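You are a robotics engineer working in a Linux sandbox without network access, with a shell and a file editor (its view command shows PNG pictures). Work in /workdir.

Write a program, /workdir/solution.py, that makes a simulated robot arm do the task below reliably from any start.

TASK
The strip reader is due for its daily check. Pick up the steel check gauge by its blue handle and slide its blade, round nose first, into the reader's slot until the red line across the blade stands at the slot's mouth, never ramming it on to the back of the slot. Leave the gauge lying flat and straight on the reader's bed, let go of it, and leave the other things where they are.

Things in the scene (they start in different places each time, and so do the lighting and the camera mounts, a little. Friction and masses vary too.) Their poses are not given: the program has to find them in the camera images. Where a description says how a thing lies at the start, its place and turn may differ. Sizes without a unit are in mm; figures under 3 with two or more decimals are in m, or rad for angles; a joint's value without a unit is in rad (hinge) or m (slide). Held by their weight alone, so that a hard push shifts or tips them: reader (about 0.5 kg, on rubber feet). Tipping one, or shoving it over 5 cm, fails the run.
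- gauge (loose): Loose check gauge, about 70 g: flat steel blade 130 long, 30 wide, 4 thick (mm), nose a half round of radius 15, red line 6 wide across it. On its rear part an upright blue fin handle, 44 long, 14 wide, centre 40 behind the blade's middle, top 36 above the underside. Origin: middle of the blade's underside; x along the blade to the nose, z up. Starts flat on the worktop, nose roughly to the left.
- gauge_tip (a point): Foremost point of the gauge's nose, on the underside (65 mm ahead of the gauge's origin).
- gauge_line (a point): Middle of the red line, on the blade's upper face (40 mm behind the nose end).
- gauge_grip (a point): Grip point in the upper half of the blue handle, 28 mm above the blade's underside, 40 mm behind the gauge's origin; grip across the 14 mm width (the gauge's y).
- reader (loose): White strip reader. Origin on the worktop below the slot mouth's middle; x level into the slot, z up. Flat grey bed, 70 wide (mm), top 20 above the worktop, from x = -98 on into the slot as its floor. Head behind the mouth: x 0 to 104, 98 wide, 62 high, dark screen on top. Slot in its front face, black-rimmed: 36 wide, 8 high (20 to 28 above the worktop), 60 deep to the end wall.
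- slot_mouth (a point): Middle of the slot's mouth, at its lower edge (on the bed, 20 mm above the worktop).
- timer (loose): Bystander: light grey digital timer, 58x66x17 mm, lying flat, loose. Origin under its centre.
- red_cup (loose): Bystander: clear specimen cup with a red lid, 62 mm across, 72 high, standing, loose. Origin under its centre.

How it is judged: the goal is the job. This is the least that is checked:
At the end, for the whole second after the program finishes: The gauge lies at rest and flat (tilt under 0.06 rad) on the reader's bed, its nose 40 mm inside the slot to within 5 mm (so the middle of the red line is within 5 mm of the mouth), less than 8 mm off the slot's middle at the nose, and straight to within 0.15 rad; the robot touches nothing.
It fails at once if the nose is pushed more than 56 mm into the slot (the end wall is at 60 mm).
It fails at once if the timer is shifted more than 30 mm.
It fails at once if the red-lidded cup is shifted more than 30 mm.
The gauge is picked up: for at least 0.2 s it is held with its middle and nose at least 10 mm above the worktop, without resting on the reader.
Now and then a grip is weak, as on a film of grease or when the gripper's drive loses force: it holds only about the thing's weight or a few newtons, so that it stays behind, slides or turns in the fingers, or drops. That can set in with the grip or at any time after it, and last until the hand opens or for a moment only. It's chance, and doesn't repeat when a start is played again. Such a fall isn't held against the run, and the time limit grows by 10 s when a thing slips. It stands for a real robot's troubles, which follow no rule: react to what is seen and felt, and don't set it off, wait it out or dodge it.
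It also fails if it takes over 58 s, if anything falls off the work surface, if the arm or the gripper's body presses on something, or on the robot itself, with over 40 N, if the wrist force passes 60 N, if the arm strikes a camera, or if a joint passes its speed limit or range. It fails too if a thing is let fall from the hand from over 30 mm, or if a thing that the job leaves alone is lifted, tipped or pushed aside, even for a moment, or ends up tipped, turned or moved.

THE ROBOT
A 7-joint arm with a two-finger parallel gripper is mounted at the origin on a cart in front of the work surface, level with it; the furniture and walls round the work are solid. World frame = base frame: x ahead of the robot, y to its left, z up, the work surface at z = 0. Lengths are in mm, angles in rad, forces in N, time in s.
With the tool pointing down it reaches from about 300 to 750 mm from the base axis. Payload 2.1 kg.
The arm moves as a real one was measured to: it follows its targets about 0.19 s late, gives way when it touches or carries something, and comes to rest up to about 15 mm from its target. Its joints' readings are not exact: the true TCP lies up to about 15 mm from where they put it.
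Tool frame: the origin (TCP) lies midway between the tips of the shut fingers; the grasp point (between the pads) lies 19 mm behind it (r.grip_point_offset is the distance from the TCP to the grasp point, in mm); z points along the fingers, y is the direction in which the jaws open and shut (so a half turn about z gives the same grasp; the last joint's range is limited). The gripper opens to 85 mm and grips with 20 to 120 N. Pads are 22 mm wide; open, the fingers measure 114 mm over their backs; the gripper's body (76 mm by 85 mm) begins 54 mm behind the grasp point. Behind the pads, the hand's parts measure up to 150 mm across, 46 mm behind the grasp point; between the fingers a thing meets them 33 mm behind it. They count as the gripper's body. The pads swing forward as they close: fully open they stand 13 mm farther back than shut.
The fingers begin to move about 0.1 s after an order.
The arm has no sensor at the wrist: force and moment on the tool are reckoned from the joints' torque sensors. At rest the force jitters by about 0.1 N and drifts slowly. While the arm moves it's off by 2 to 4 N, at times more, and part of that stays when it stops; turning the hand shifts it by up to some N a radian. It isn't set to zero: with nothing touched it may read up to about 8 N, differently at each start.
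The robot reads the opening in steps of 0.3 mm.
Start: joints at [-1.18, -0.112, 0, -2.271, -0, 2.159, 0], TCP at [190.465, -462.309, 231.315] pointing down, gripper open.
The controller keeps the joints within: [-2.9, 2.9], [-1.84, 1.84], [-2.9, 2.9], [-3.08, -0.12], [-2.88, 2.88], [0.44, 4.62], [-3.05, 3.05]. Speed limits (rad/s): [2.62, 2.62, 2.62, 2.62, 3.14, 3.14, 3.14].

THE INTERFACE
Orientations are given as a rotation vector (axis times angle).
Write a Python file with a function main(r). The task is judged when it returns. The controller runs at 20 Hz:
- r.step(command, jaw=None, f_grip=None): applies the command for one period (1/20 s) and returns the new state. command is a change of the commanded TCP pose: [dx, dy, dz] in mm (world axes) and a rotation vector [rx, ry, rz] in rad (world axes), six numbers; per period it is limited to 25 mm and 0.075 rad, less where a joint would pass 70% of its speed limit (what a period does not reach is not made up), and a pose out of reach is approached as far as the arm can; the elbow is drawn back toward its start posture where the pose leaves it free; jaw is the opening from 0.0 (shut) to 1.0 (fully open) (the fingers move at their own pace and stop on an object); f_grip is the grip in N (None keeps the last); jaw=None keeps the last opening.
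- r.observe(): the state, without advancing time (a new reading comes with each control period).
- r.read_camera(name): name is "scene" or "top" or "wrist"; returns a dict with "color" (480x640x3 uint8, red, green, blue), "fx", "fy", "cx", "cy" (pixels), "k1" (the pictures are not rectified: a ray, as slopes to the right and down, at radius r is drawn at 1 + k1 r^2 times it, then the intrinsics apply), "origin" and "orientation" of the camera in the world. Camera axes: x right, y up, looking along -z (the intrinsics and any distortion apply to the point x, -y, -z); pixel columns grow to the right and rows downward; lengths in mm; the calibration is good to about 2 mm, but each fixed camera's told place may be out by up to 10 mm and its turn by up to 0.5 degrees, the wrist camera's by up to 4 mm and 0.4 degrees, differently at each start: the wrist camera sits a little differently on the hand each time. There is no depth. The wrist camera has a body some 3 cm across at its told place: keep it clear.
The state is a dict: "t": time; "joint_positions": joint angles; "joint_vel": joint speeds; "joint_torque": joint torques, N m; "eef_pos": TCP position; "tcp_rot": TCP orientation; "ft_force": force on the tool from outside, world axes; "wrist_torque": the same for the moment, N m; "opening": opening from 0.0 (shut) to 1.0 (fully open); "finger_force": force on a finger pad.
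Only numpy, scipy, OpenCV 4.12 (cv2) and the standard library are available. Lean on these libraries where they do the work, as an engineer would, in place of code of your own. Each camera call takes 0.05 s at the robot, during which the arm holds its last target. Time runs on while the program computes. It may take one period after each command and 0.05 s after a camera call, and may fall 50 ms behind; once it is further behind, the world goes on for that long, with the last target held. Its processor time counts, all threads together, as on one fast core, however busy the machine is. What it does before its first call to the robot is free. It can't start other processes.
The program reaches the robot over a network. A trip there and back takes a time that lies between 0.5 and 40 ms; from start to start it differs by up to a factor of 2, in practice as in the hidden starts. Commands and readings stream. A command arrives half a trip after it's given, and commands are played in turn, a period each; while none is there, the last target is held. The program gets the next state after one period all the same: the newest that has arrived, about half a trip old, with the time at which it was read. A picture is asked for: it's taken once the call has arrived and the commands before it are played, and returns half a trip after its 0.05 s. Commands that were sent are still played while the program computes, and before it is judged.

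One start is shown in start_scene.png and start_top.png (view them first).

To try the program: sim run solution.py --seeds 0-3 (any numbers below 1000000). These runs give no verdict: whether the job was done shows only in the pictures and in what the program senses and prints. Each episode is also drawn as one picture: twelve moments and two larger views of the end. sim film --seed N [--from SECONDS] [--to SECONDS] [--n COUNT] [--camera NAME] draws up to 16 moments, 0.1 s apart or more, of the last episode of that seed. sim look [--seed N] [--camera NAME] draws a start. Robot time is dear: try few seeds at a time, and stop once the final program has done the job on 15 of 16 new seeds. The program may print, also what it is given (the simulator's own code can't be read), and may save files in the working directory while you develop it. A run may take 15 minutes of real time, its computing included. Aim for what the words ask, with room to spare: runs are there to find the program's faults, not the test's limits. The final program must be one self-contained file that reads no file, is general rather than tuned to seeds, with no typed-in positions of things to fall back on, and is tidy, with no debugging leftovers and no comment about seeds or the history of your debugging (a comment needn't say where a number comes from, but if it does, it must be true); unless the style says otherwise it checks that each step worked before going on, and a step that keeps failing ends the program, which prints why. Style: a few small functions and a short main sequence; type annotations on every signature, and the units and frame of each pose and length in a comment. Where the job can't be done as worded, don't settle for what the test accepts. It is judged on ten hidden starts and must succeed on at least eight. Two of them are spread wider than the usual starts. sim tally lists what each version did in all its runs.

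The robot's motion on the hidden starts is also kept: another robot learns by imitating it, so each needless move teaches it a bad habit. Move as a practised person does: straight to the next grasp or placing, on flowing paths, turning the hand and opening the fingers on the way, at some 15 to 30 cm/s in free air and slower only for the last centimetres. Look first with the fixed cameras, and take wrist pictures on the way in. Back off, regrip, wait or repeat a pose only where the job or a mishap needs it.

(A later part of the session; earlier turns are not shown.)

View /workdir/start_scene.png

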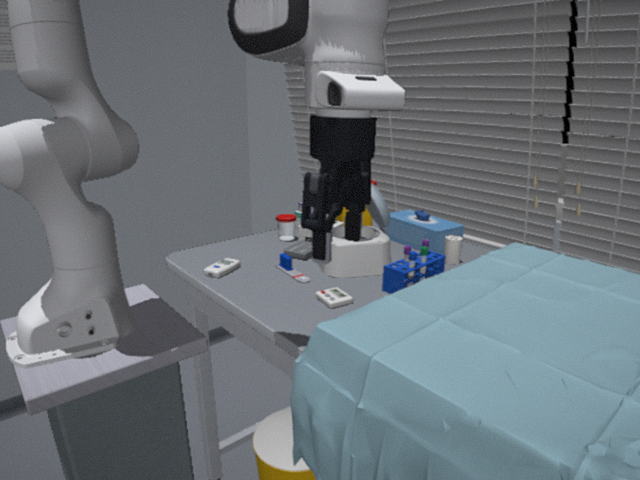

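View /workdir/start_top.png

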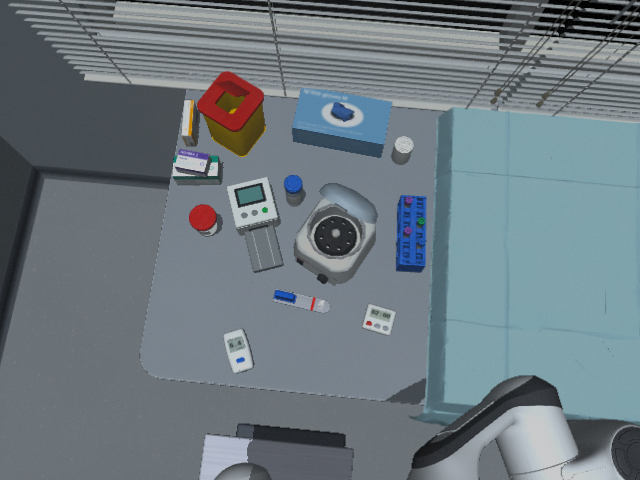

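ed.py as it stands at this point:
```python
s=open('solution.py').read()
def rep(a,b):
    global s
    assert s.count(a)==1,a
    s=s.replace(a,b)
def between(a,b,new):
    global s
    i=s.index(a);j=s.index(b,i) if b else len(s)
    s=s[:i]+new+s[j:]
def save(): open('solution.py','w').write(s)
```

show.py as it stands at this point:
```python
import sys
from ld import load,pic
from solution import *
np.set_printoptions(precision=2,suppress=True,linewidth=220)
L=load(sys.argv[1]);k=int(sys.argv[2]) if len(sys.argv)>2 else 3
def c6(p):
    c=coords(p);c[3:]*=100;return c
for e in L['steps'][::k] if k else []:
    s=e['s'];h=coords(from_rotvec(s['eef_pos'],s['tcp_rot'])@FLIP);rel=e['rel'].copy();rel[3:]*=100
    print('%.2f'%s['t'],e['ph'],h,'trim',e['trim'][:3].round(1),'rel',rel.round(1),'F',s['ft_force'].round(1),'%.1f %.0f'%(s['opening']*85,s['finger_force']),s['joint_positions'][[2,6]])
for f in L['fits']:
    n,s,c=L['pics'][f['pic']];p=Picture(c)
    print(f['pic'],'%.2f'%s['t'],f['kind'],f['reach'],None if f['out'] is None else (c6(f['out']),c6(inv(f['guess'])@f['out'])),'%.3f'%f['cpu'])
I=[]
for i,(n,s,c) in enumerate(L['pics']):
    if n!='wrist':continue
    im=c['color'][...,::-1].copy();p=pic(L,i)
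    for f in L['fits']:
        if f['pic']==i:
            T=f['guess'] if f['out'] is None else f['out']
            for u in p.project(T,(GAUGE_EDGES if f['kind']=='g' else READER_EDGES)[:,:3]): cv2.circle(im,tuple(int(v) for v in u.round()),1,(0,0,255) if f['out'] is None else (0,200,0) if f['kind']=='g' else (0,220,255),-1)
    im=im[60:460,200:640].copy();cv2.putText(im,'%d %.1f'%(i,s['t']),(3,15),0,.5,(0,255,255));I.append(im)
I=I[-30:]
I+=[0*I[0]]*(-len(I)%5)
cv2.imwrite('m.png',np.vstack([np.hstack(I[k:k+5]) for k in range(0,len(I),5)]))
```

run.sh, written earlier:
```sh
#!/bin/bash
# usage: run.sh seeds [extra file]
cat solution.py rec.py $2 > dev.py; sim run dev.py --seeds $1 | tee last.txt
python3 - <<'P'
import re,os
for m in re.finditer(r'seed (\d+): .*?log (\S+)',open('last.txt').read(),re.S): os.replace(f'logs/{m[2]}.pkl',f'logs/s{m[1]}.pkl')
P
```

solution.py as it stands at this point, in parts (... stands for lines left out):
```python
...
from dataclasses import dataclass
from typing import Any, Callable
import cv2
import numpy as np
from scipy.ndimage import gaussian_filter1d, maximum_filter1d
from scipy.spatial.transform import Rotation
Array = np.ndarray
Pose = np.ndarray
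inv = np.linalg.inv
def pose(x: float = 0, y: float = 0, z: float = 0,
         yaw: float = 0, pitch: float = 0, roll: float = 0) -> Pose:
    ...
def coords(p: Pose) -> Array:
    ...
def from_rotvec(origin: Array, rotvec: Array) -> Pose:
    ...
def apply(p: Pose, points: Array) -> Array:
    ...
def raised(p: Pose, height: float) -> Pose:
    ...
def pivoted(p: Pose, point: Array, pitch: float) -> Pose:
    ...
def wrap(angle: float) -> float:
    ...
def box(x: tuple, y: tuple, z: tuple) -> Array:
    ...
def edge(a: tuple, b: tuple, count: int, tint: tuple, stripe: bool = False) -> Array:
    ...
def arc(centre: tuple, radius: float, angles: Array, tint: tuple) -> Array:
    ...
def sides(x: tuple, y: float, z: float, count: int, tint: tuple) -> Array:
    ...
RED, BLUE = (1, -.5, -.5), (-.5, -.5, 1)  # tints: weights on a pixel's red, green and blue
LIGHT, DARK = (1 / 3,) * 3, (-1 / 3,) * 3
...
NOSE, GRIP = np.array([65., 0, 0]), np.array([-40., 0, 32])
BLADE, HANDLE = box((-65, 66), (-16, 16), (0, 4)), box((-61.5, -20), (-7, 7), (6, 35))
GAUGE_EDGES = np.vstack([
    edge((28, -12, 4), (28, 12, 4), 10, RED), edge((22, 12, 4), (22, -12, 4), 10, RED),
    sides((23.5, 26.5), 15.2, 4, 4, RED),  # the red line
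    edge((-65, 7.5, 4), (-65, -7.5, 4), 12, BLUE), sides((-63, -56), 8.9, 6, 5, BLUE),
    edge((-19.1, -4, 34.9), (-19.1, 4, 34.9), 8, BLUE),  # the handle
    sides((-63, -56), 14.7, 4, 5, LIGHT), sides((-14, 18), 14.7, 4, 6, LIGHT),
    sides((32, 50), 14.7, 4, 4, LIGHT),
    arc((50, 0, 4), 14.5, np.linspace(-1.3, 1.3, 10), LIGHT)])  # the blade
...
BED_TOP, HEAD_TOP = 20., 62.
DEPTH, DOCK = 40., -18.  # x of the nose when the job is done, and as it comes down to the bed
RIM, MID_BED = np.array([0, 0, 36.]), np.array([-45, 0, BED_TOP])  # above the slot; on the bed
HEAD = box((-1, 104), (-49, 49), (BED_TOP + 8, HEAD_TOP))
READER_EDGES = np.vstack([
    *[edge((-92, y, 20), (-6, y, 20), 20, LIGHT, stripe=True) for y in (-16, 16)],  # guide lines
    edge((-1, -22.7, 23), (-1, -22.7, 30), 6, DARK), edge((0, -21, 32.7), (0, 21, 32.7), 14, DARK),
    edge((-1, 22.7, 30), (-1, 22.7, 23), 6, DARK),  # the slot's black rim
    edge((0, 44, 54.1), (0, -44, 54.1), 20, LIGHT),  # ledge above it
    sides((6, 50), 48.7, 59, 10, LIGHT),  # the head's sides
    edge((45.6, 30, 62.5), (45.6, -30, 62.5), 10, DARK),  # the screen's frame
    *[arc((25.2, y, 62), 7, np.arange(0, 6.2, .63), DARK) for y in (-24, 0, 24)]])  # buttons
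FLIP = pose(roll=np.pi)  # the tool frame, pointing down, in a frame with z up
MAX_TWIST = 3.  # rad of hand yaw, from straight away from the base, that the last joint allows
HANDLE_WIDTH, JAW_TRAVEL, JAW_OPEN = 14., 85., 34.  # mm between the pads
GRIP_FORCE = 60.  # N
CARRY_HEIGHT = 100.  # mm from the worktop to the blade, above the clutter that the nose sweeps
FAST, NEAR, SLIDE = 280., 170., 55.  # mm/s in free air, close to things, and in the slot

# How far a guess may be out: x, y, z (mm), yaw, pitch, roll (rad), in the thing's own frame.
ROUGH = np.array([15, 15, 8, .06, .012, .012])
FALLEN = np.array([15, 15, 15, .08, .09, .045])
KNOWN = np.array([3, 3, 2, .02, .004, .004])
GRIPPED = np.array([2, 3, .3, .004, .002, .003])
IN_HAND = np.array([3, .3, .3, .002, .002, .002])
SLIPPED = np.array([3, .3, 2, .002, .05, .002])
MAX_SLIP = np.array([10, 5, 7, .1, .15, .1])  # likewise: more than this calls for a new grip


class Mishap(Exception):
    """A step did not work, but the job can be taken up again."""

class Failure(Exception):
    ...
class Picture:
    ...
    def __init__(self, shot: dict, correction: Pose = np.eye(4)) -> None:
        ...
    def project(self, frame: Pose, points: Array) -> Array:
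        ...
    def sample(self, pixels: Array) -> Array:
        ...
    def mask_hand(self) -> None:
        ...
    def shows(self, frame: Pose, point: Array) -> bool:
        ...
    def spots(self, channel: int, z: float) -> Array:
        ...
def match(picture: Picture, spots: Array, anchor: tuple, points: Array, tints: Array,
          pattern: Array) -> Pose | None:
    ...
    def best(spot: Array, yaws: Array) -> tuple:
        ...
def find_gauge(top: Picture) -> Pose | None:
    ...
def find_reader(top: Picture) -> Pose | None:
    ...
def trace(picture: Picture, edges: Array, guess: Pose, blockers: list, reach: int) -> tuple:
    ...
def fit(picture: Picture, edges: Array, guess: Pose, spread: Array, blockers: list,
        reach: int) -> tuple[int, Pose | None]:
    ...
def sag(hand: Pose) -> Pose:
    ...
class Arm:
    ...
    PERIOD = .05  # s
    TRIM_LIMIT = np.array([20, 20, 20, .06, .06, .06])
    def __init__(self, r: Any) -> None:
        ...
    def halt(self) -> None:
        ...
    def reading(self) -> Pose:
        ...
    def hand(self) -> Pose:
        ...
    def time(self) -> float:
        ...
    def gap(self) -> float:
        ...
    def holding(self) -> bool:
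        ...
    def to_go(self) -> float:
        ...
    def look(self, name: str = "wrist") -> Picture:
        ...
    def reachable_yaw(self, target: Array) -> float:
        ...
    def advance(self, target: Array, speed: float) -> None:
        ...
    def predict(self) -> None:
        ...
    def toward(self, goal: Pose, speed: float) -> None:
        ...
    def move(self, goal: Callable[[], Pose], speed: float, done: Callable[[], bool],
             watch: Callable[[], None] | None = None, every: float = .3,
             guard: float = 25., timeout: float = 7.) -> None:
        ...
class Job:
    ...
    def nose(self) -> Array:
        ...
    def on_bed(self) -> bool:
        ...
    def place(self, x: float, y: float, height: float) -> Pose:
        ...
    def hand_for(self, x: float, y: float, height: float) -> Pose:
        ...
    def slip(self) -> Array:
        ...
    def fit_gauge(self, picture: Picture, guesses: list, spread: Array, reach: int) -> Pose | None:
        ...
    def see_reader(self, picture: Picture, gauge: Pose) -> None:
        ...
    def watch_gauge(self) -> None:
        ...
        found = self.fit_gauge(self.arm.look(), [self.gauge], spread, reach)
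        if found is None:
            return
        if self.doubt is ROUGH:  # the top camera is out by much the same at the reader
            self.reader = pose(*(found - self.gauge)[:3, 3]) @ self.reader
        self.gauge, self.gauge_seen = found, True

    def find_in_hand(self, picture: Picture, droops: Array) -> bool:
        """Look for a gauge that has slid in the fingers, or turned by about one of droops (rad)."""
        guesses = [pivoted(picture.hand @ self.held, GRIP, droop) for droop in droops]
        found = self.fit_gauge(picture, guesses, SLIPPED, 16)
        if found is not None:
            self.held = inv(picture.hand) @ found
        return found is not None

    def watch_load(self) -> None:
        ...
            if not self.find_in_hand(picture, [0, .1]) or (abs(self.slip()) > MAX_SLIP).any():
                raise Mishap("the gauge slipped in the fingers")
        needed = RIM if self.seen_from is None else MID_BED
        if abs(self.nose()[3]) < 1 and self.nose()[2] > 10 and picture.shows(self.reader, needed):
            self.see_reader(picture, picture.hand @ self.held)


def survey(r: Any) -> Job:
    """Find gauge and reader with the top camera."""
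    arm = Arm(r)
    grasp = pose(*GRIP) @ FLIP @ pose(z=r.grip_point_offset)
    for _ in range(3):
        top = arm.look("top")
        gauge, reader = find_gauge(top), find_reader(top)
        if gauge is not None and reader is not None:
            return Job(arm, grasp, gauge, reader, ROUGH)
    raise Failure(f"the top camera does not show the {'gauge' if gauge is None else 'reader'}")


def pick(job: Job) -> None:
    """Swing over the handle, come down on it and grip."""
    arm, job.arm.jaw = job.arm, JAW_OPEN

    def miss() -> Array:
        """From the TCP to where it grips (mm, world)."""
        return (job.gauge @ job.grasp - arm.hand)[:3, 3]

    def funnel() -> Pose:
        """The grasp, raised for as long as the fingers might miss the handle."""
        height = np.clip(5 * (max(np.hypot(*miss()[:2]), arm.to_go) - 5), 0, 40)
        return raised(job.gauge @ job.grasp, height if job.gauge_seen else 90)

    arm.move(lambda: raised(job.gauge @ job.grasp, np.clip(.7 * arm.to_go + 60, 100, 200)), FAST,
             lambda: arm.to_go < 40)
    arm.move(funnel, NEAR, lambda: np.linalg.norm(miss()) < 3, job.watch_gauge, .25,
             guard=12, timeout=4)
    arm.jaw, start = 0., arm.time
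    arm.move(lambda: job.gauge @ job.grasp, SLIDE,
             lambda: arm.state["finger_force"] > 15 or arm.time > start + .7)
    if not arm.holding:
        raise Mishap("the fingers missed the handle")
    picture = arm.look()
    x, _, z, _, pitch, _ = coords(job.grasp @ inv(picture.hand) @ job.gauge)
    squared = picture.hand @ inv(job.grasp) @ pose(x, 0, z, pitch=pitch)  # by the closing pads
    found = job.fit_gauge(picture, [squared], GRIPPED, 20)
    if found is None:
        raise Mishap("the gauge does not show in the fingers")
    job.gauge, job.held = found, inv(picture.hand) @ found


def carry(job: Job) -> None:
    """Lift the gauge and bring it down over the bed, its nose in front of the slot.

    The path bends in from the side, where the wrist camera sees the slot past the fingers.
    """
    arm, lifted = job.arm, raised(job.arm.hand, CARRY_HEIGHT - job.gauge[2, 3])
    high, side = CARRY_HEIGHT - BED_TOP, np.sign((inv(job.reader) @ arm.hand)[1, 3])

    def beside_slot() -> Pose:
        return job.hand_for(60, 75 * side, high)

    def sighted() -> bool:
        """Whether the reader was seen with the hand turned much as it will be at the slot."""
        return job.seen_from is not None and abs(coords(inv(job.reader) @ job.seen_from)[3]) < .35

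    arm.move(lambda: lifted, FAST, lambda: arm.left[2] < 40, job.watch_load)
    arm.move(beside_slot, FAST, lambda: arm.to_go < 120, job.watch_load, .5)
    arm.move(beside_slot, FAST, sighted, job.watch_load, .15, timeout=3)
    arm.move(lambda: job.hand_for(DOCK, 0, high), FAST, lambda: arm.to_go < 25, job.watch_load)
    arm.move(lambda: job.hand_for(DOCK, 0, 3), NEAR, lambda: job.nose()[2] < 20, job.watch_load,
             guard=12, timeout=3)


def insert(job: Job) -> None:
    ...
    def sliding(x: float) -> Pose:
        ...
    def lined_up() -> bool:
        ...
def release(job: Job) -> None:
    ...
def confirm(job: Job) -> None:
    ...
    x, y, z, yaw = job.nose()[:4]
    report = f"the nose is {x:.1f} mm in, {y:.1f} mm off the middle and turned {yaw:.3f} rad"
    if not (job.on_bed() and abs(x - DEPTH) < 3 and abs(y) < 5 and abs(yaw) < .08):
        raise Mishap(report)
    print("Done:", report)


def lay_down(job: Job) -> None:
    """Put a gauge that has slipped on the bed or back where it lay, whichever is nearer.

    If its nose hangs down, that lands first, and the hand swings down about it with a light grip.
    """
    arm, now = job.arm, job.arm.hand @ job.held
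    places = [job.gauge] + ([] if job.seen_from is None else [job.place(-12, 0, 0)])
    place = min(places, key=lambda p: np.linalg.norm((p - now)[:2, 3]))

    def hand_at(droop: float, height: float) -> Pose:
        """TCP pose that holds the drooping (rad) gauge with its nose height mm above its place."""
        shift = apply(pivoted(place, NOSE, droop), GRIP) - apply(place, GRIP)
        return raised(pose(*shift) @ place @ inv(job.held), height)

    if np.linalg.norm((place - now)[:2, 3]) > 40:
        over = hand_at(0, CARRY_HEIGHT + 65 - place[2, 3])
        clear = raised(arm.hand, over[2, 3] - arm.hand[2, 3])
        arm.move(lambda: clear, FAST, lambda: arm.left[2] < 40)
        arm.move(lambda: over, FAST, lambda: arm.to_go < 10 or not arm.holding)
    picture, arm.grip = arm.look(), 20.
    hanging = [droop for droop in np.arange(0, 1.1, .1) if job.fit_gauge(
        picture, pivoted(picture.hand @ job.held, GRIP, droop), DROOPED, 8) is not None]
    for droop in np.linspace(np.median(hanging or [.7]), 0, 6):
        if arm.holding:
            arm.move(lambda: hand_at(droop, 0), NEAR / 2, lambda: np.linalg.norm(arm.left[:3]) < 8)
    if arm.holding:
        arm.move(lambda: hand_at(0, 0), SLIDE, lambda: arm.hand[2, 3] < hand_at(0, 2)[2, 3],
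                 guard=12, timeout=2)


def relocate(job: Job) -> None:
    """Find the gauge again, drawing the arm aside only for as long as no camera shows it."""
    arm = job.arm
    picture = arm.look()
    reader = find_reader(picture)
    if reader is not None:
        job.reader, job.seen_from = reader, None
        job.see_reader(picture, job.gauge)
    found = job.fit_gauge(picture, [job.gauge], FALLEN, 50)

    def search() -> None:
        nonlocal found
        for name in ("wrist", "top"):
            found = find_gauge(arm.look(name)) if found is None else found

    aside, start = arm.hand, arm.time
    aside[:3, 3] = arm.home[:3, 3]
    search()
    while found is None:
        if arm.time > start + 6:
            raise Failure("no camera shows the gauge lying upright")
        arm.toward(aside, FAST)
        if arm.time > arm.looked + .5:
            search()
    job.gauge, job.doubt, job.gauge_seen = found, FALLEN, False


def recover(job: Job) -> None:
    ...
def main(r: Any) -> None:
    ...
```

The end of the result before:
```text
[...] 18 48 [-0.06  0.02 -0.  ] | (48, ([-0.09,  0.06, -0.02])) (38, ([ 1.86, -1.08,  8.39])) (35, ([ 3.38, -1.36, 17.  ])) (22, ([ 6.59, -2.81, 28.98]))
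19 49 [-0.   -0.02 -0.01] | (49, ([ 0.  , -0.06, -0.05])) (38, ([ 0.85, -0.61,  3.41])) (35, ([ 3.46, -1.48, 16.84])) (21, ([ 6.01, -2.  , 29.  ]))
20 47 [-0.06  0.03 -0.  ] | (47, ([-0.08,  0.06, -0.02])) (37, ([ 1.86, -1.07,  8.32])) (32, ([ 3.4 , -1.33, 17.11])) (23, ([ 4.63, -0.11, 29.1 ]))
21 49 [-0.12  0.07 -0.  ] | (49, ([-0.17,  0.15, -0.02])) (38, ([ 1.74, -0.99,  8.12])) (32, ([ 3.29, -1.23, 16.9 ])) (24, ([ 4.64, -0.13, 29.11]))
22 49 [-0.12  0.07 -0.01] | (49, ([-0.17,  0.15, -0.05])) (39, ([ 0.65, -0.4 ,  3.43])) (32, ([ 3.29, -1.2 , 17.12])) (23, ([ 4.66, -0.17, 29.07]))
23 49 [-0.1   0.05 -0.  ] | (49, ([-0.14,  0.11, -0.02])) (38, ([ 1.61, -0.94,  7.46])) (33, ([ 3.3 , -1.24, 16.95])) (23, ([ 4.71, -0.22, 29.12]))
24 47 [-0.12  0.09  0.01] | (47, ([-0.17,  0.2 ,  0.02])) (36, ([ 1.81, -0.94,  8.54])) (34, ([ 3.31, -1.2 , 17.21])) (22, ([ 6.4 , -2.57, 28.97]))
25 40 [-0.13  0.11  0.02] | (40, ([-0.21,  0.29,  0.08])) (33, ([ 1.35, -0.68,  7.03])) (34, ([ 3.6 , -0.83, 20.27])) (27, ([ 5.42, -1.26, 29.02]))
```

```bash
cd /workdir && cat > e2.py <<'P'
from ed import *
rep("IN_HAND = np.array([3, .3, .3, .002, .002, .002])\n","")
rep("SLIPPED = np","IN_HAND = np")
between("    def find_in_hand(","def survey",'''    def follow_slip(self, picture: Picture) -> bool:
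        """Update how the gauge sits in the fingers; False if the picture does not show it there."""
        guess = picture.hand @ self.held
        found = self.fit_gauge(picture, [guess], IN_HAND, 16)
        if found is None or abs((inv(guess) @ found)[0, 3]) > .7:  # it may have swung on the pads
            swings = np.arange(-.08, 1, .08) - self.slip()[4]
            found = self.fit_gauge(picture, [pivoted(guess, GRIP, s) for s in swings], IN_HAND, 16)
        if found is not None:
            self.held = inv(picture.hand) @ found
        return found is not None

    def watch_load(self) -> None:
        """Allow for any small slip of the gauge, and look for the reader once it is close."""
        if not self.arm.holding:
            raise Mishap("the gauge fell from the fingers")
        picture = self.arm.look()
        if not self.follow_slip(picture) or (abs(self.slip()) > MAX_SLIP).any():
            raise Mishap("the gauge slipped in the fingers")
        _, _, height, yaw = self.nose()[:4]
        needed = RIM if self.seen_from is None else MID_BED
        if height > 10 and abs(yaw) < 1 and picture.shows(self.reader, needed):
            self.see_reader(picture, picture.hand @ self.held)


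''')
rep('''    if not arm.holding:
        raise Mishap("the fingers missed the handle")
''','''    if not (arm.holding and arm.state["finger_force"] > 15):
        raise Mishap("the fingers got no firm hold of the handle")
''')
rep("lambda: arm.to_go < 120, job.watch_load, .5)","lambda: arm.to_go < 120, job.watch_load)")
between("def lay_down(","def relocate",'''def lay_down(job: Job) -> None:
    """Put a gauge that has slipped on the bed or back where it lay, whichever is nearer.

    The hand tilts to make up for some droop. With more than that, the nose lands first and the hand
    swings down about it.
    """
    arm, now = job.arm, job.arm.hand @ job.held
    places = [job.gauge] + ([] if job.seen_from is None else [job.place(-12, 0, 0)])
    place = min(places, key=lambda p: np.linalg.norm((p - now)[:2, 3]))
    if np.linalg.norm((place - now)[:2, 3]) > 40:
        over = raised(place @ job.grasp, CARRY_HEIGHT + 65 - place[2, 3])
        clear = raised(arm.hand, over[2, 3] - arm.hand[2, 3])
        arm.move(lambda: clear, FAST, lambda: arm.left[2] < 40)
        arm.move(lambda: over, FAST, lambda: arm.to_go < 10 or not arm.holding)
    job.follow_slip(arm.look())
    excess = max(job.slip()[4] - .25, 0)
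    job.held = pivoted(job.held, GRIP, -excess)

    def hand_at(droop: float) -> Pose:
        """TCP pose that holds the drooping (rad) gauge with its nose on its place."""
        shift = apply(pivoted(place, NOSE, droop), GRIP) - apply(place, GRIP)
        return pose(*shift) @ place @ inv(job.held)

    for droop in np.arange(excess, 0, -.1):
        arm.move(lambda: hand_at(droop), NEAR / 2, lambda: np.linalg.norm(arm.left[:3]) < 8)
    arm.move(lambda: hand_at(0), NEAR / 2, lambda: arm.hand[2, 3] < hand_at(0)[2, 3] + 4,
             guard=12, timeout=2.5)


''')
open('solution.py','w').write(__import__('ed').s)
P
python3 e2.py
cat > inj_weak.py <<'P'

_ST={}
def _inject(s,ph,j,c,jaw,f):
    # loosen my own jaw command from some time into the first carry until the program opens the hand
    if ph[0]=='carry' and 't0' not in _ST: _ST['t0']=j.arm.time
    if 't0' in _ST and not _ST.get('over'):
        if jaw>.2: _ST['over']=True
        elif _T0<j.arm.time-_ST['t0']<_T1: jaw=_GAP/85
    return c,jaw,f
P
(cat inj_weak.py; echo "_T0,_T1,_GAP=1.0,99,13.6") > i1.py; ./run.sh 53 i1.py; python3 show.py 53 3 | cut -c1-230 | head -120
```

```text
seed 53: ran (32.73 s, 0.05 s of it while the program computed)
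  peaks (forces smoothed over 0.04 s; joint_speed as a share of its limit): {'wrist_N': 5.69, 'joint_speed': 0.25}
  printed:
    Attempt 1: a move did not reach its goal
    Attempt 2: a move did not reach its goal
    Attempt 3: the gauge fell from the fingers
    Attempt 4: the gauge fell from the fingers
    Stopped: every attempt went wrong
    log 1975_-1042
seed 53 drawn, picture: /workdir/pics/film_22_53.png
1 run
0.17 ('pick', 568) [ 190.83 -462.72  232.2    -1.18   -0.     -0.  ] trim [0. 0. 0.] rel [-191.2 -371.6  -20.   -45.     0.     0. ] F [ 2.6  2.2 -2.1] 85.0 0 [ 0. -0.]
0.33 ('pick', 568) [ 194.15 -460.43  231.06   -1.16   -0.     -0.  ] trim [ 0.1  0.1 -0.1] rel [-191.2 -371.6  -20.   -45.     0.     0. ] F [-0.   1.  -0.5] 74.0 0 [ 0.01 -0.01]
0.47 ('pick', 568) [ 214.04 -446.92  224.32   -1.05    0.     -0.  ] trim [-0.6  0.4 -0.3] rel [-191.2 -371.6  -20.   -45.     0.     0. ] F [ 0.7  0.5 -0.7] 52.7 0 [ 0.03 -0.07]
0.62 ('pick', 568) [ 246.63 -422.06  218.56   -0.89   -0.     -0.01] trim [-3.4  0.5  0.3] rel [-191.2 -371.6  -20.   -45.     0.     0. ] F [ 2.2  0.  -1.4] 34.1 0 [ 0.06 -0.15]
0.78 ('pick', 568) [ 278.4  -395.15  209.72   -0.71   -0.01   -0.02] trim [-7.   0.4  0.9] rel [-191.2 -371.6  -20.   -45.     0.     0. ] F [1.2 1.3 0.1] 34.1 0 [ 0.09 -0.24]
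0.93 ('pick', 568) [ 306.3  -367.22  190.92   -0.52   -0.02   -0.02] trim [-8.8  0.3  1. ] rel [-191.2 -371.6  -20.   -45.     0.     0. ] F [-0.1 -0.6 -0.2] 34.1 0 [ 0.12 -0.35]
1.07 ('pick', 570) [ 335.65 -340.59  167.57   -0.35   -0.02   -0.02] trim [-8.5 -0.8  0.6] rel [-191.2 -371.6  -20.   -45.     0.     0. ] F [ 0.6 -0.7  0.5] 34.1 0 [ 0.15 -0.44]
1.28 ('pick', 570) [ 367.71 -315.08  134.05   -0.18   -0.02   -0.01] trim [-7.6 -2.6 -0.3] rel [-191.8 -372.9  -20.   -47.2   -0.    -0.1] F [ 2.7  0.9 -0.1] 34.1 0 [ 0.17 -0.53]
1.50 ('pick', 570) [ 383.3  -304.23   98.24   -0.1    -0.02   -0.  ] trim [-6.  -3.7 -0.8] rel [-191.7 -372.7  -20.1  -46.9    0.1   -0.1] F [ 1.8 -0.7 -1.4] 34.1 0 [ 0.18 -0.58]
1.72 ('pick', 570) [ 387.93 -301.21   67.41   -0.06   -0.02   -0.  ] trim [-4.4 -3.8 -0.5] rel [-191.7 -372.7  -20.2  -46.9    0.3   -0.2] F [ 1.  -0.1 -0.4] 34.1 0 [ 0.17 -0.58]
1.87 ('pick', 570) [ 388.16 -300.14   48.04   -0.05   -0.02   -0.  ] trim [-3.4 -3.8 -0.5] rel [-191.7 -372.7  -20.2  -46.9    0.3   -0.2] F [ 2.2 -0.1 -0.9] 34.1 0 [ 0.16 -0.58]
2.08 ('pick', 570) [ 386.02 -299.48   26.44   -0.04   -0.01   -0.  ] trim [-1.9 -4.  -0.5] rel [-191.7 -372.7  -20.2  -46.8    0.4   -0.2] F [ 1.2 -0.9 -1.2] 34.1 0 [ 0.14 -0.57]
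2.30 ('pick', 570) [ 389.99 -299.68   22.72   -0.04   -0.01   -0.01] trim [-0.2 -4.4 -0.8] rel [-191.8 -372.8  -20.2  -47.     0.4   -0.2] F [ 0.6  0.2 -1.8] 34.1 0 [ 0.13 -0.56]
2.51 ('pick', 570) [ 390.97 -300.03   22.83   -0.04   -0.01   -0.01] trim [ 0.2 -4.5 -1.6] rel [-191.7 -372.8  -20.3  -47.     0.4   -0.2] F [-0.  -0.  -1.2] 34.1 0 [ 0.12 -0.55]
2.66 ('pick', 570) [ 390.83 -300.09   21.74   -0.05   -0.01   -0.01] trim [ 0.6 -4.4 -2.1] rel [-191.7 -372.8  -20.3  -47.     0.4   -0.2] F [ 0.3 -0.  -0.8] 34.1 0 [ 0.11 -0.55]
2.81 ('pick', 573) [ 391.17 -299.99   20.99   -0.05   -0.01   -0.01] trim [ 1.  -4.3 -2.5] rel [-191.7 -372.8  -20.3  -47.     0.4   -0.2] F [ 0.3 -0.3 -0.8] 29.2 0 [ 0.1  -0.55]
2.96 ('pick', 573) [ 392.12 -300.39   21.2    -0.05   -0.01   -0.01] trim [ 1.2 -4.2 -3. ] rel [-191.7 -372.8  -20.3  -47.     0.4   -0.2] F [ 0.7 -0.3 -0.7] 12.8 61 [ 0.1  -0.55]
3.17 ('carry', 601) [ 392.25 -300.59   20.78   -0.05   -0.01   -0.02] trim [ 1.1 -3.9 -3.6] rel [-191.4 -374.8  -20.7  -46.5    0.5   -0.4] F [-0.1  0.6  0.6] 12.8 61 [ 0.09 -0.55]
3.38 ('carry', 601) [ 394.49 -303.2    28.92   -0.05   -0.02   -0.02] trim [ 0.8 -3.4 -3.1] rel [-191.1 -375.5  -19.7  -46.5    0.6   -0.5] F [ 0.6 -0.3 -3.7] 12.8 61 [ 0.09 -0.55]
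3.53 ('carry', 602) [ 394.23 -305.73   52.84   -0.05   -0.01   -0.02] trim [-0.6 -1.6  0. ] rel [-190.9 -380.8    1.4  -46.7    0.4   -1.5] F [-0.3 -1.6 -3.7] 12.8 61 [ 0.09 -0.55]
3.75 ('carry', 602) [ 402.12 -300.1   105.29   -0.02   -0.02   -0.03] trim [-2.1  0.9  2.1] rel [-185.1 -380.1   53.8  -45.2    0.5   -1.6] F [ 0.3 -1.3 -1.5] 12.8 61 [ 0.1  -0.58]
3.90 ('carry', 602) [ 413.63 -276.05  119.59    0.02   -0.02   -0.03] trim [-4.7  2.9  0.8] rel [-167.1 -366.6   77.3  -41.4   -0.4   -1.8] F [ 1.2 -3.  -0.6] 12.8 61 [ 0.12 -0.59]
4.12 ('carry', 602) [ 430.53 -220.22  116.56    0.11   -0.01   -0.01] trim [-7.5  1.1  1.4] rel [-125.7 -315.3   77.1  -32.6   -0.1    0. ] F [ 1.4 -2.3 -3. ] 12.8 61 [ 0.17 -0.58]
4.33 ('carry', 602) [ 447.75 -165.29  118.8     0.18   -0.01   -0.01] trim [-9.3 -0.9  3. ] rel [-101.2 -282.8   77.5  -28.    -0.7    0.3] F [ 1.7 -1.3 -2.5] 13.7 14 [ 0.22 -0.53]
4.48 ('carry', 602) [ 457.01 -129.95  120.65    0.22   -0.01   -0.01] trim [-11.1  -2.8   3.4] rel [ -62.8 -234.    81.3  -21.4   -0.8    0.2] F [ 0.4 -2.9 -2.5] 13.7 15 [ 0.25 -0.5 ]
4.70 ('carry', 603) [469.22 -71.84 120.71   0.28  -0.01  -0.01] trim [-11.5  -4.2   3.6] rel [ -27.4 -181.3   80.8  -15.1   -0.2    0.3] F [ 3.7 -1.9 -1.6] 13.7 15 [ 0.3  -0.43]
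4.98 ('carry', 603) [485.13 -13.59 126.61   0.35  -0.01  -0.  ] trim [-9.8 -7.   3.3] rel [   2.6 -136.1   84.5   -9.7   -0.3    0.3] F [ 1.  -1.4 -1.1] 13.7 15 [ 0.34 -0.37]
5.19 ('carry', 603) [497.04  16.76 124.41   0.39  -0.01  -0.  ] trim [-7.6 -7.6  1.5] rel [ 37.6 -95.9  85.7  -3.9  -0.2   0.4] F [ 1.5 -2.2 -1.4] 13.7 15 [ 0.35 -0.34]
5.47 ('carry', 603) [503.3   31.31 121.39   0.41  -0.     0.  ] trim [-5.4 -6.9  1.1] rel [ 50.1 -79.8  80.9  -1.7  -0.    0.9] F [ 0.5 -2.2 -2. ] 13.7 15 [ 0.35 -0.32]
5.68 ('carry', 603) [505.72  31.77 122.69   0.41  -0.    -0.  ] trim [-3.9 -5.8  0.8] rel [ 55.5 -78.3  82.4  -0.9   0.    0.6] F [ 0.6 -1.8 -1. ] 13.7 15 [ 0.34 -0.32]
5.97 ('carry', 603) [506.19  33.07 120.9    0.41   0.    -0.  ] trim [-2.9 -4.8  0.6] rel [ 55.9 -77.2  80.4  -0.7   0.6   0.6] F [ 1.2 -1.3 -0.7] 13.7 15 [ 0.32 -0.31]
6.18 ('carry', 603) [507.72  33.62 121.6    0.41   0.    -0.  ] trim [-2.2 -4.   0.6] rel [ 57.8 -76.9  79.8  -0.4   1.    0.4] F [ 1.5 -0.9 -1.6] 13.7 15 [ 0.3  -0.31]
6.46 ('carry', 603) [507.67  34.35 121.33   0.42   0.    -0.  ] trim [-1.8 -3.3  0.5] rel [ 58.3 -76.3  79.5  -0.3   1.4   0.3] F [ 1.8 -1.2 -1.7] 13.7 15 [ 0.29 -0.31]
6.67 ('carry', 603) [507.61  34.26 121.19   0.42   0.    -0.01] trim [-1.4 -2.8  0.6] rel [ 58.2 -76.   78.7  -0.2   1.8   0.2] F [ 1.9 -1.1 -1.7] 13.7 15 [ 0.27 -0.31]
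6.95 ('carry', 603) [507.52  34.3  120.99   0.42   0.    -0.01] trim [-1.  -2.2  0.7] rel [ 58.1 -76.1  78.4  -0.2   1.9   0.1] F [ 1.9 -1.8 -1.7] 13.7 15 [ 0.26 -0.31]
7.17 ('carry', 603) [507.47  34.34 120.87   0.42   0.    -0.01] trim [-0.5 -1.7  0.9] rel [ 58.1 -75.8  78.2  -0.1   2.   -0. ] F [ 2.  -1.5 -1.5] 13.7 15 [ 0.25 -0.31]
7.44 ('carry', 603) [507.41  34.24 120.72   0.42   0.    -0.01] trim [-0.1 -1.2  1.1] rel [ 58.  -75.9  77.8  -0.1   2.2  -0.1] F [ 2.1 -1.9 -1.8] 13.7 15 [ 0.23 -0.31]
7.59 ('lay_down', 664) [507.39  34.26 120.65   0.42   0.    -0.01] trim [ 0. -0.  0.] rel [ 57.9 -75.8  77.7  -0.    2.3  -0.2] F [ 2.1 -1.8 -1.4] 13.7 15 [ 0.23 -0.31]
7.74 ('lay_down', 664) [508.16  33.89 121.26   0.42   0.    -0.01] trim [-0.   0.   0.3] rel [ 57.9 -76.1  77.6  -0.    2.3  -0.2] F [ 1.9 -1.6 -2.8] 13.7 15 [ 0.22 -0.31]
7.89 ('lay_down', 665) [510.44  32.69 131.72   0.41   0.    -0.01] trim [-0.8  0.2  1.8] rel [ 60.1 -78.   83.5  -0.1   2.   -0.6] F [ 2.9 -1.1 -4.8] 13.7 15 [ 0.21 -0.31]
8.04 ('lay_down', 665) [507.94  25.51 157.1    0.39  -0.    -0.02] trim [-2.7  0.7  3.9] rel [ 58.3 -83.4 104.9  -1.9   2.1  -0.7] F [ 2.7  0.6 -1.8] 13.7 15 [ 0.19 -0.31]
8.19 ('lay_down', 665) [499.     3.18 180.08   0.34  -0.01  -0.02] trim [-5.7  1.8  4.4] rel [  46.1 -100.7  132.4   -6.2    1.2   -1.4] F [ 2.3  0.4 -0.6] 13.7 15 [ 0.15 -0.32]
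8.34 ('lay_down', 665) [482.02 -33.59 186.88   0.29  -0.01  -0.03] trim [-8.7  3.8  3.8] rel [  19.2 -129.5  145.3  -11.3    0.6   -1.9] F [ 3.1 -1.2 -0.8] 13.7 15 [ 0.09 -0.34]
8.49 ('lay_down', 665) [463.64 -74.81 185.98   0.23  -0.01  -0.02] trim [-10.1   6.4   3.6] rel [ -15.2 -164.1  145.5  -16.6    0.9   -1.4] F [ 1.6 -0.4 -1. ] 13.7 15 [ 0.04 -0.38]
8.64 ('lay_down', 665) [ 448.72 -112.9   185.78    0.18   -0.01   -0.01] trim [-10.    8.5   3.7] rel [ -46.6 -198.   144.9  -21.8    1.    -0.6] F [ 1.5 -0.8 -1.5] 13.7 15 [-0.01 -0.42]
8.79 ('lay_down', 665) [ 435.74 -149.8   186.36    0.13   -0.01   -0.01] trim [-9.3  9.4  3.5] rel [ -74.6 -230.6  145.8  -26.8    0.7    0.1] F [ 1.5 -0.3 -1.6] 13.7 15 [-0.05 -0.46]
8.94 ('lay_down', 665) [ 420.99 -187.15  186.18    0.08   -0.01   -0.  ] trim [-8.3  9.3  3.3] rel [-103.2 -263.5  146.3  -31.7    0.3    0.7] F [ 3.1 -0.3 -1.7] 13.7 15 [-0.1  -0.49]
9.09 ('lay_down', 665) [ 404.97 -223.86  187.44    0.04   -0.02   -0.  ] trim [-6.2  8.5  3.2] rel [-134.5 -295.   146.8  -36.5    0.1    0.8] F [ 0.5 -0.4 -1.5] 13.7 15 [-0.13 -0.53]
9.24 ('lay_down', 665) [ 395.11 -255.82  190.26   -0.     -0.02   -0.01] trim [-3.3  6.8  2.4] rel [-160.7 -325.   150.2  -40.7   -0.5    0.4] F [ 0.2 -1.1 -1.5] 13.7 15 [-0.16 -0.56]
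9.46 ('lay_down', 677) [ 390.82 -282.14  187.93   -0.03   -0.02   -0.01] trim [-1.3  4.7  1.1] rel [-181.2 -355.6  149.8  -44.4   -0.6   -0. ] F [ 1.2 -0.   0. ] 13.7 15 [-0.18 -0.58]
9.61 ('lay_down', 677) [ 389.8  -287.53  178.81   -0.04   -0.01   -0.01] trim [-0.4  1.5  0.3] rel [-185.7 -362.   141.5  -45.4    0.7    0.3] F [ 1.  -0.5 -0.4] 13.7 15 [-0.18 -0.58]
9.76 ('lay_down', 677) [ 390.47 -293.86  166.02   -0.04   -0.01   -0.01] trim [ 0.4 -1.7  0.2] rel [-188.1 -367.9  129.   -45.8    1.    -0.1] F [ 1.1 -0.3 -0.5] 13.7 15 [-0.18 -0.58]
9.91 ('lay_down', 677) [ 390.78 -298.51  152.7    -0.04   -0.     -0.02] trim [ 1.1 -3.   0.1] rel [-190.3 -372.9  115.2  -46.     1.4   -0.5] F [ 3.1  0.4 -0.2] 13.7 15 [-0.18 -0.59]
10.06 ('lay_down', 677) [ 392.67 -301.35  140.2    -0.04    0.     -0.02] trim [ 1.6 -3.1 -0.2] rel [-190.5 -376.3  102.1  -45.9    1.7   -0.9] F [ 1.4 -0.5  0.4] 13.7 15 [-0.17 -0.59]
10.21 ('lay_down', 677) [ 393.81 -301.97  127.15   -0.04   -0.     -0.02] trim [ 1.3 -2.5 -0.6] rel [-189.6 -378.    89.5  -45.9    1.6   -1.1] F [ 1.2  0.1 -0.6] 13.7 15 [-0.16 -0.59]
10.36 ('lay_down', 677) [ 393.23 -301.8   113.82   -0.04   -0.     -0.02] trim [ 0.8 -1.9 -0.8] rel [-189.9 -377.7   76.3  -46.     1.3   -0.9] F [ 2.   0.5 -0.9] 13.7 15 [-0.15 -0.6 ]
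10.51 ('lay_down', 677) [ 392.79 -301.54  101.29   -0.04   -0.01   -0.02] trim [ 0.6 -1.5 -0.7] rel [-190.5 -377.2   63.8  -46.2    1.1   -0.7] F [ 1.4  0.7 -0.5] 13.7 15 [-0.14 -0.61]
10.66 ('lay_down', 677) [ 392.8  -300.99   88.92   -0.04   -0.01   -0.02] trim [ 0.4 -1.2 -0.8] rel [-190.5 -376.6   51.8  -46.3    0.8   -0.5] F [ 1.8  1.1 -0.6] 13.7 15 [-0.13 -0.61]
10.81 ('lay_down', 677) [ 392.71 -300.56   76.16   -0.05   -0.01   -0.02] trim [ 0.3 -1.  -1. ] rel [-190.5 -375.9   39.3  -46.3    0.6   -0.4] F [ 1.  -0.4 -0.4] 13.7 15 [-0.12 -0.62]
10.96 ('lay_down', 677) [ 392.56 -300.42   63.27   -0.05   -0.01   -0.01] trim [ 0.2 -1.  -1.2] rel [-190.6 -375.5   26.6  -46.4    0.5   -0.3] F [ 1.5 -0.4 -0. ] 13.7 15 [-0.12 -0.62]
11.11 ('lay_down', 677) [ 392.51 -300.38   50.46   -0.05   -0.01   -0.01] trim [ 0.1 -1.1 -1.3] rel [-190.8 -375.2   13.8  -46.5    0.5   -0.3] F [ 1.4 -1.   0.1] 13.7 15 [-0.11 -0.63]
11.26 ('lay_down', 677) [ 392.28 -300.16   37.71   -0.05   -0.01   -0.01] trim [ 0.1 -1.1 -1.4] rel [-191.  -374.9    1.   -46.5    0.4   -0.3] F [ 0.9 -0.7 -0.1] 13.7 15 [-0.1  -0.63]
11.41 ('lay_down', 677) [ 391.26 -299.55   27.06   -0.05   -0.01   -0.01] trim [ 0.2 -1.3 -1.4] rel [-191.6 -373.9  -10.9  -46.5    0.6   -0.2] F [ 0.3 -1.2 -1.3] 13.7 15 [-0.09 -0.63]
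11.56 ('release', 633) [ 390.76 -299.27   22.     -0.05   -0.01   -0.01] trim [ 0.7 -1.7 -1.1] rel [-192.2 -373.2  -16.4  -46.5    0.7   -0.1] F [ 0.6 -1.8 -1. ] 13.7 15 [-0.08 -0.63]
11.71 ('release', 634) [ 391.22 -299.49   21.81   -0.05   -0.01   -0.01] trim [ 1.2 -2.1 -1. ] rel [-192.2 -373.2  -16.4  -46.5    0.7   -0.1] F [ 1.1 -1.8  0.1] 33.2 0 [-0.08 -0.63]
11.86 ('release', 634) [ 392.12 -300.11   22.55   -0.05   -0.01   -0.01] trim [ 1.4 -2.2 -0.7] rel [-192.2 -373.2  -16.4  -46.5    0.7   -0.1] F [ 0.6 -1.4 -0.6] 49.9 0 [-0.08 -0.63]
12.01 ('release', 634) [ 395.16 -302.05   30.23   -0.05   -0.02   -0.02] trim [ 0.7 -1.7  0.6] rel [-192.2 -373.2  -16.4  -46.5    0.7   -0.1] F [ 1.8 -1.3 -2.7] 49.9 0 [-0.08 -0.63]
12.16 ('release', 634) [ 396.42 -300.99   51.79   -0.05   -0.02   -0.01] trim [-1.3 -0.7  2.8] rel [-192.2 -373.2  -16.4  -46.5    0.7   -0.1] F [ 1.3 -1.2 -2.2] 49.9 0 [-0.08 -0.63]
12.31 ('release', 634) [ 397.36 -301.18   79.     -0.04   -0.03   -0.01] trim [-3.7  0.1  4. ] rel [-192.2 -373.2  -16.4  -46.5    0.7   -0.1] F [ 2.1 -0.5 -0.6] 49.9 0 [-0.08 -0.63]
12.52 ('pick', 570) [ 394.75 -301.45   95.95   -0.04   -0.03   -0.01] trim [-6.2  1.2  3.3] rel [-193.  -373.6  -19.9  -46.7    0.3   -1. ] F [ 2.  -0.5 -0.8] 49.9 0 [-0.08 -0.63]
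12.73 ('pick', 570) [ 392.32 -300.63  100.56   -0.04   -0.02   -0.01] trim [-7.7  2.1  2.8] rel [-192.9 -373.8  -19.7  -46.8    0.2   -1.3] F [ 2.  -0.6 -1.7] 34.1 0 [-0.08 -0.62]
12.88 ('pick', 570) [ 392.57 -300.74  103.94   -0.04   -0.02   -0.02] trim [-8.6  2.5  2.6] rel [-192.9 -373.8  -19.7  -46.8    0.2   -1.3] F [ 1.7 -0.4 -0.3] 34.1 0 [-0.07 -0.61]
13.10 ('pick', 570) [ 385.79 -296.91   92.75   -0.04   -0.01   -0.01] trim [-8.3  2.   2.2] rel [-192.8 -373.8  -20.   -46.8    0.    -1.2] F [ 1.5 -0.2  1. ] 34.1 0 [-0.07 -0.61]
13.32 ('pick', 570) [ 386.45 -298.19   58.71   -0.04   -0.01   -0.02] trim [-6.7  0.8  0.7] rel [-192.6 -373.6  -20.3  -46.7    0.    -1.2] F [ 1.  -0.3  0.1] 34.1 0 [-0.07 -0.61]
13.53 ('pick', 570) [ 383.82 -296.43   28.66   -0.04   -0.     -0.02] trim [-4.6 -0.4  0. ] rel [-192.6 -373.2  -19.9  -46.7    0.4   -1.1] F [ 0.1 -0.7 -1.1] 34.1 0 [-0.06 -0.6 ]
13.68 ('pick', 570) [ 385.82 -297.95   24.47   -0.04   -0.     -0.02] trim [-2. -2.  0.] rel [-192.6 -373.2  -19.9  -46.7    0.4   -1.1] F [ 0.2  0.3 -2.7] 34.1 0 [-0.06 -0.6 ]
13.89 ('pick', 570) [ 391.92 -301.97   28.58   -0.04   -0.01   -0.03] trim [-1.2 -2.2 -0.2] rel [-192.6 -373.1  -20.2  -46.9    0.4   -1. ] F [ 0.9  0.5 -1.5] 34.1 0 [-0.06 -0.6 ]
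14.11 ('pick', 570) [ 391.33 -301.19   27.07   -0.05   -0.01   -0.02] trim [-1.5 -1.7  0.1] rel [-192.7 -373.1  -20.1  -46.8    0.5   -1.1] F [ 1.2  0.4 -1.9] 34.1 0 [-0.05 -0.6 ]
14.32 ('pick', 570) [ 389.93 -299.99   24.11   -0.05   -0.01   -0.02] trim [-1.4 -1.5 -0.4] rel [-192.7 -373.1  -19.8  -46.9    0.2   -1.1] F [ 0.7 -0.1 -2.1] 34.1 0 [-0.05 -0.6 ]
14.47 ('pick', 570) [ 389.61 -299.66   22.04   -0.05   -0.01   -0.02] trim [-0.9 -1.8 -1.6] rel [-192.7 -373.1  -19.8  -46.9    0.2   -1.1] F [ 0.7 -0.3 -1.9] 34.1 0 [-0.05 -0.6 ]
14.68 ('pick', 573) [ 389.94 -300.12   20.35   -0.05   -0.01   -0.02] trim [-0.4 -1.9 -2.3] rel [-192.7 -373.1  -19.8  -46.8    0.1   -1.1] F [ 0.6  0.3 -1.8] 34.1 0 [-0.05 -0.6 ]
14.83 ('pick', 573) [ 390.25 -300.21   20.37   -0.05   -0.01   -0.02] trim [ 0.  -2.  -2.6] rel [-192.7 -373.1  -19.8  -46.8    0.1   -1.1] F [ 0.5  0.5 -1.6] 14.6 0 [-0.04 -0.6 ]
15.04 ('carry', 601) [ 390.98 -300.71   20.61   -0.05   -0.01   -0.02] trim [ 0.2 -2.  -3. ] rel [-192.4 -374.7  -19.9  -46.7    0.1   -1.1] F [ 0.2  0.4 -0.3] 12.8 60 [-0.04 -0.6 ]
15.19 ('carry', 601) [ 391.58 -301.12   21.76   -0.05   -0.01   -0.02] trim [ 0.1 -1.8 -2.9] rel [-192.3 -374.9  -19.7  -46.7    0.1   -1.1] F [-0.4 -0.  -3.9] 12.8 59 [-0.04 -0.6 ]
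15.41 ('carry', 602) [ 394.79 -302.79   44.16   -0.05   -0.02   -0.03] trim [-1.  -1.  -0.9] rel [-189.9 -378.6   -3.   -46.8   -0.8   -1.6] F [ 1.2  0.5 -4. ] 12.8 59 [-0.04 -0.6 ]
15.62 ('carry', 602) [ 402.58 -294.33   94.96   -0.03   -0.02   -0.02] trim [-2.8  0.1  2.1] rel [-187.9 -377.    25.5  -46.6    0.2   -0.6] F [ 0.9 -0.6 -1.5] 12.8 59 [-0.02 -0.6 ]
15.78 ('carry', 602) [ 413.49 -275.89  116.84    0.01   -0.03   -0.02] trim [-5.9  0.5  1.2] rel [-166.1 -365.5   73.3  -42.5   -1.3   -0.8] F [ 1.4 -1.6 -1.5] 12.8 59 [ 0.01 -0.6 ]
15.99 ('carry', 602) [ 430.03 -219.19  117.17    0.1    -0.01   -0.01] trim [-8.7 -0.4  1. ] rel [-126.6 -315.7   77.9  -33.2    0.     0.1] F [ 1.5 -0.6 -1.5] 12.8 59 [ 0.07 -0.58]
16.14 ('carry', 602) [ 440.22 -183.18  116.82    0.15   -0.01   -0.01] trim [-10.5  -2.8   2.5] rel [-101.8 -282.    75.7  -28.5    0.6    0.5] F [ 1.2 -2.3 -2.2] 12.8 59 [ 0.1  -0.55]
16.36 ('carry', 602) [ 456.54 -129.24  120.11    0.22   -0.01   -0.01] trim [-12.   -4.5   3.3] rel [ -62.5 -232.6   80.3  -21.5   -0.5    0.1] F [ 2.4 -2.1 -1.5] 12.8 59 [ 0.16 -0.49]
16.57 ('carry', 603) [467.53 -76.18 120.23   0.28  -0.01  -0.01] trim [-12.3  -5.7   3.5] rel [ -30.5 -185.    80.4  -15.5    0.     0.1] F [ 1.4 -1.8 -1.6] 12.8 59 [ 0.21 -0.44]
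16.84 ('carry', 603) [483.93 -14.71 126.25   0.35  -0.01  -0.01] trim [-10.5  -7.8   3.3] rel [   2.  -136.5   84.    -9.4   -0.2    0. ] F [ 1.7 -0.7 -2.4] 12.8 59 [ 0.26 -0.38]
17.06 ('carry', 603) [496.52  16.66 124.4    0.39  -0.01  -0.  ] trim [-8.  -8.4  1.5] rel [ 37.3 -95.3  85.   -3.6   0.4   0.1] F [ 1.4 -2.2 -1.4] 12.8 59 [ 0.27 -0.34]
17.34 ('carry', 603) [502.88  29.61 121.18   0.41  -0.01  -0.  ] trim [-5.7 -7.4  1.1] rel [ 49.5 -80.6  80.4  -1.6   0.3   0.6] F [ 1.1 -3.4 -1.3] 12.8 59 [ 0.27 -0.33]
17.56 ('carry', 603) [505.07  31.76 122.74   0.41  -0.01  -0.  ] trim [-4.2 -6.   0.9] rel [ 55.1 -78.   82.7  -0.7  -0.3   0.4] F [ 1.  -2.8 -1. ] 12.8 59 [ 0.27 -0.33]
17.83 ('carry', 603) [505.83  32.17 120.99   0.41  -0.    -0.  ] trim [-3.1 -5.1  0.6] rel [ 55.7 -77.1  80.9  -0.5   0.4   0.4] F [ 1.1 -2.4 -1. ] 12.8 59 [ 0.25 -0.33]
18.04 ('carry', 603) [507.19  33.23 121.39   0.42  -0.    -0.  ] trim [-2.3 -4.1  0.6] rel [ 57.5 -77.2  80.2  -0.4   0.6   0.3] F [ 1.3 -3.1 -0.7] 12.8 59 [ 0.24 -0.32]
18.32 ('carry', 603) [507.44  34.33 121.19   0.42  -0.    -0.01] trim [-1.9 -3.5  0.6] rel [ 58.4 -75.8  79.9  -0.2   1.    0.2] F [ 1.2 -3.6 -0.4] 12.8 59 [ 0.23 -0.32]
18.54 ('carry', 603) [507.81  34.02 121.15   0.42  -0.    -0.01] trim [-1.5 -3.   0.6] rel [ 58.6 -76.3  79.5  -0.3   1.1   0.1] F [ 1.  -3.  -0.5] 12.8 59 [ 0.22 -0.32]
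18.82 ('carry', 603) [507.87  34.74 121.16   0.42  -0.    -0.01] trim [-1.3 -2.5  0.6] rel [ 58.9 -75.7  79.2  -0.1   1.5   0. ] F [ 0.8 -2.8 -1. ] 12.8 59 [ 0.21 -0.32]
19.03 ('carry', 603) [507.87  34.31 121.08   0.42  -0.    -0.01] trim [-1.  -2.2  0.7] rel [ 58.8 -75.8  78.4  -0.1   2.   -0. ] F [ 0.5 -2.7 -0.7] 12.8 59 [ 0.2  -0.32]
19.31 ('carry', 603) [507.82  34.35 120.99   0.42  -0.    -0.01] trim [-0.8 -1.8  0.8] rel [ 58.8 -76.   78.8  -0.1   1.6  -0.1] F [ 0.6 -2.2 -0.8] 12.8 59 [ 0.19 -0.32]
19.52 ('lay_down', 664) [507.8   34.32 120.93   0.42  -0.    -0.01] trim [0. 0. 0.] rel [ 58.8 -75.8  78.7  -0.    1.6  -0.2] F [ 1.  -2.2 -1. ] 12.8 59 [ 0.18 -0.32]
19.67 ('lay_down', 664) [507.93  34.12 120.98   0.42  -0.    -0.01] trim [-0.   0.   0.1] rel [ 58.7 -76.   78.7  -0.1   1.7  -0.2] F [ 0.8 -2.2 -1.3] 12.8 59 [ 0.17 -0.32]
19.82 ('lay_down', 665) [510.38  33.7  126.6    0.42  -0.    -0.01] trim [-0.5  0.2  1.1] rel [ 60.4 -77.   81.3  -0.1   1.3  -0.4] F [ 0.7  0.1 -4.1] 12.8 59 [ 0.17 -0.32]
19.97 ('lay_down', 665) [509.93  29.23 148.03   0.41  -0.    -0.02] trim [-2.   0.5  3.2] rel [ 60.7 -80.2  97.1  -0.5   1.6  -0.9] F [ 1.  -0.7 -3. ] 12.8 59 [ 0.16 -0.32]
20.12 ('lay_down', 665) [503.43  12.55 174.21   0.37  -0.01  -0.03] trim [-4.7  1.3  4.4] rel [ 52.5 -92.6 124.9  -3.6   1.   -1.6] F [ 3.2  0.8 -1.5] 12.8 59 [ 0.13 -0.32]
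20.27 ('lay_down', 665) [488.41 -19.87 186.03   0.31  -0.02  -0.03] trim [-7.9  3.1  3.9] rel [  30.4 -118.3  143.6   -9.1    0.2   -2.4] F [ 2.4  1.2 -0.8] 12.8 59 [ 0.08 -0.32]
20.42 ('lay_down', 665) [469.56 -60.09 186.18   0.25  -0.01  -0.03] trim [-10.    5.4   3.6] rel [  -2.9 -152.3  146.5  -15.4    0.2   -2.2] F [ 1.  -1.2  0.3] 12.8 60 [ 0.03 -0.35]
20.57 ('lay_down', 665) [453.43 -99.1  185.55   0.2   -0.01  -0.02] trim [-10.3   7.4   3.7] rel [ -35.7 -186.3  145.4  -20.7    0.5   -1.3] F [ 0.6 -0.5 -2.1] 12.8 59 [-0.02 -0.39]
20.72 ('lay_down', 665) [ 439.92 -136.37  186.08    0.15   -0.02   -0.01] trim [-9.8  8.3  3.5] rel [ -64.7 -219.4  146.1  -25.8    0.2   -0.6] F [ 1.6 -0.5 -2.3] 12.8 59 [-0.07 -0.43]
20.87 ('lay_down', 665) [ 425.79 -174.91  186.19    0.1    -0.02   -0.01] trim [-8.9  8.4  3.2] rel [ -93.3 -252.9  146.8  -30.5    0.    -0.3] F [ 2.   0.5 -1.4] 12.8 59 [-0.11 -0.46]
21.02 ('lay_down', 665) [ 409.1  -212.16  186.32    0.05   -0.02   -0.01] trim [-7.2  8.   3.2] rel [-124.7 -285.1  146.4  -35.2    0.1   -0.3] F [ 1.2 -0.7 -2.2] 12.8 59 [-0.15 -0.5 ]
21.17 ('lay_down', 665) [ 396.51 -246.01  189.23    0.01   -0.02   -0.02] trim [-4.3  6.8  2.8] rel [-153.7 -315.3  149.   -39.7   -0.4   -0.4] F [ 1.1 -0.7 -3.2] 12.8 59 [-0.18 -0.53]
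21.38 ('lay_down', 677) [ 389.57 -279.15  189.57   -0.03   -0.02   -0.02] trim [-1.7  5.   1.5] rel [-179.7 -350.8  151.4  -44.1   -0.9   -0.9] F [ 1.   0.2 -0.8] 12.8 59 [-0.2  -0.56]
21.53 ('lay_down', 677) [ 388.42 -286.44  182.6    -0.04   -0.01   -0.02] trim [-0.3  2.3  0.4] rel [-185.9 -360.7  145.8  -45.3   -0.    -0.9] F [ 1.5  0.2 -1.1] 12.8 59 [-0.2  -0.56]
21.68 ('lay_down', 677) [ 388.91 -292.8   170.24   -0.04   -0.01   -0.02] trim [ 0.6 -0.9  0.1] rel [-188.7 -366.4  134.   -45.8    0.6   -1.1] F [ 2.7 -0.2 -1. ] 12.8 59 [-0.2  -0.57]
21.83 ('lay_down', 677) [ 388.84 -298.15  156.68   -0.04   -0.     -0.03] trim [ 1.4 -2.6  0.1] rel [-191.3 -371.9  120.   -46.     1.    -1.6] F [ 1.7 -1.3 -1.1] 12.8 59 [-0.2  -0.57]
21.98 ('lay_down', 677) [ 390.63 -300.97  144.12   -0.04   -0.     -0.03] trim [ 2.1 -2.8 -0.1] rel [-192.2 -375.4  106.6  -46.     1.4   -1.9] F [ 1.2 -0.2 -0.6] 12.8 59 [-0.19 -0.58]
22.13 ('lay_down', 677) [ 392.87 -301.74  131.54   -0.04   -0.     -0.03] trim [ 2.  -2.4 -0.5] rel [-190.4 -377.5   94.4  -46.1    1.2   -1.9] F [ 1.3  0.  -0.8] 12.8 59 [-0.18 -0.58]
Traceback (most recent call last):
  File "/workdir/show.py", line 13, in <module>
    print(f['pic'],'%.2f'%s['t'],f['kind'],f['reach'],None if f['out'] is None else (c6(f['out']),c6(inv(f['guess'])@f['out'])),'%.3f'%f['cpu'])
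    ~~~~~^^^^^^^^^^^^^^^^^^^^^^^^^^^^^^^^^^^^^^^^^^^^^^^^^^^^^^^^^^^^^^^^^^^^^^^^^^^^^^^^^^^^^^^^^^^^^^^^^^^^^^^^^^^^^^^^^^^^^^^^^^^^^^^^^^^^^^^
BrokenPipeError: [Errno 32] Broken pipe
```

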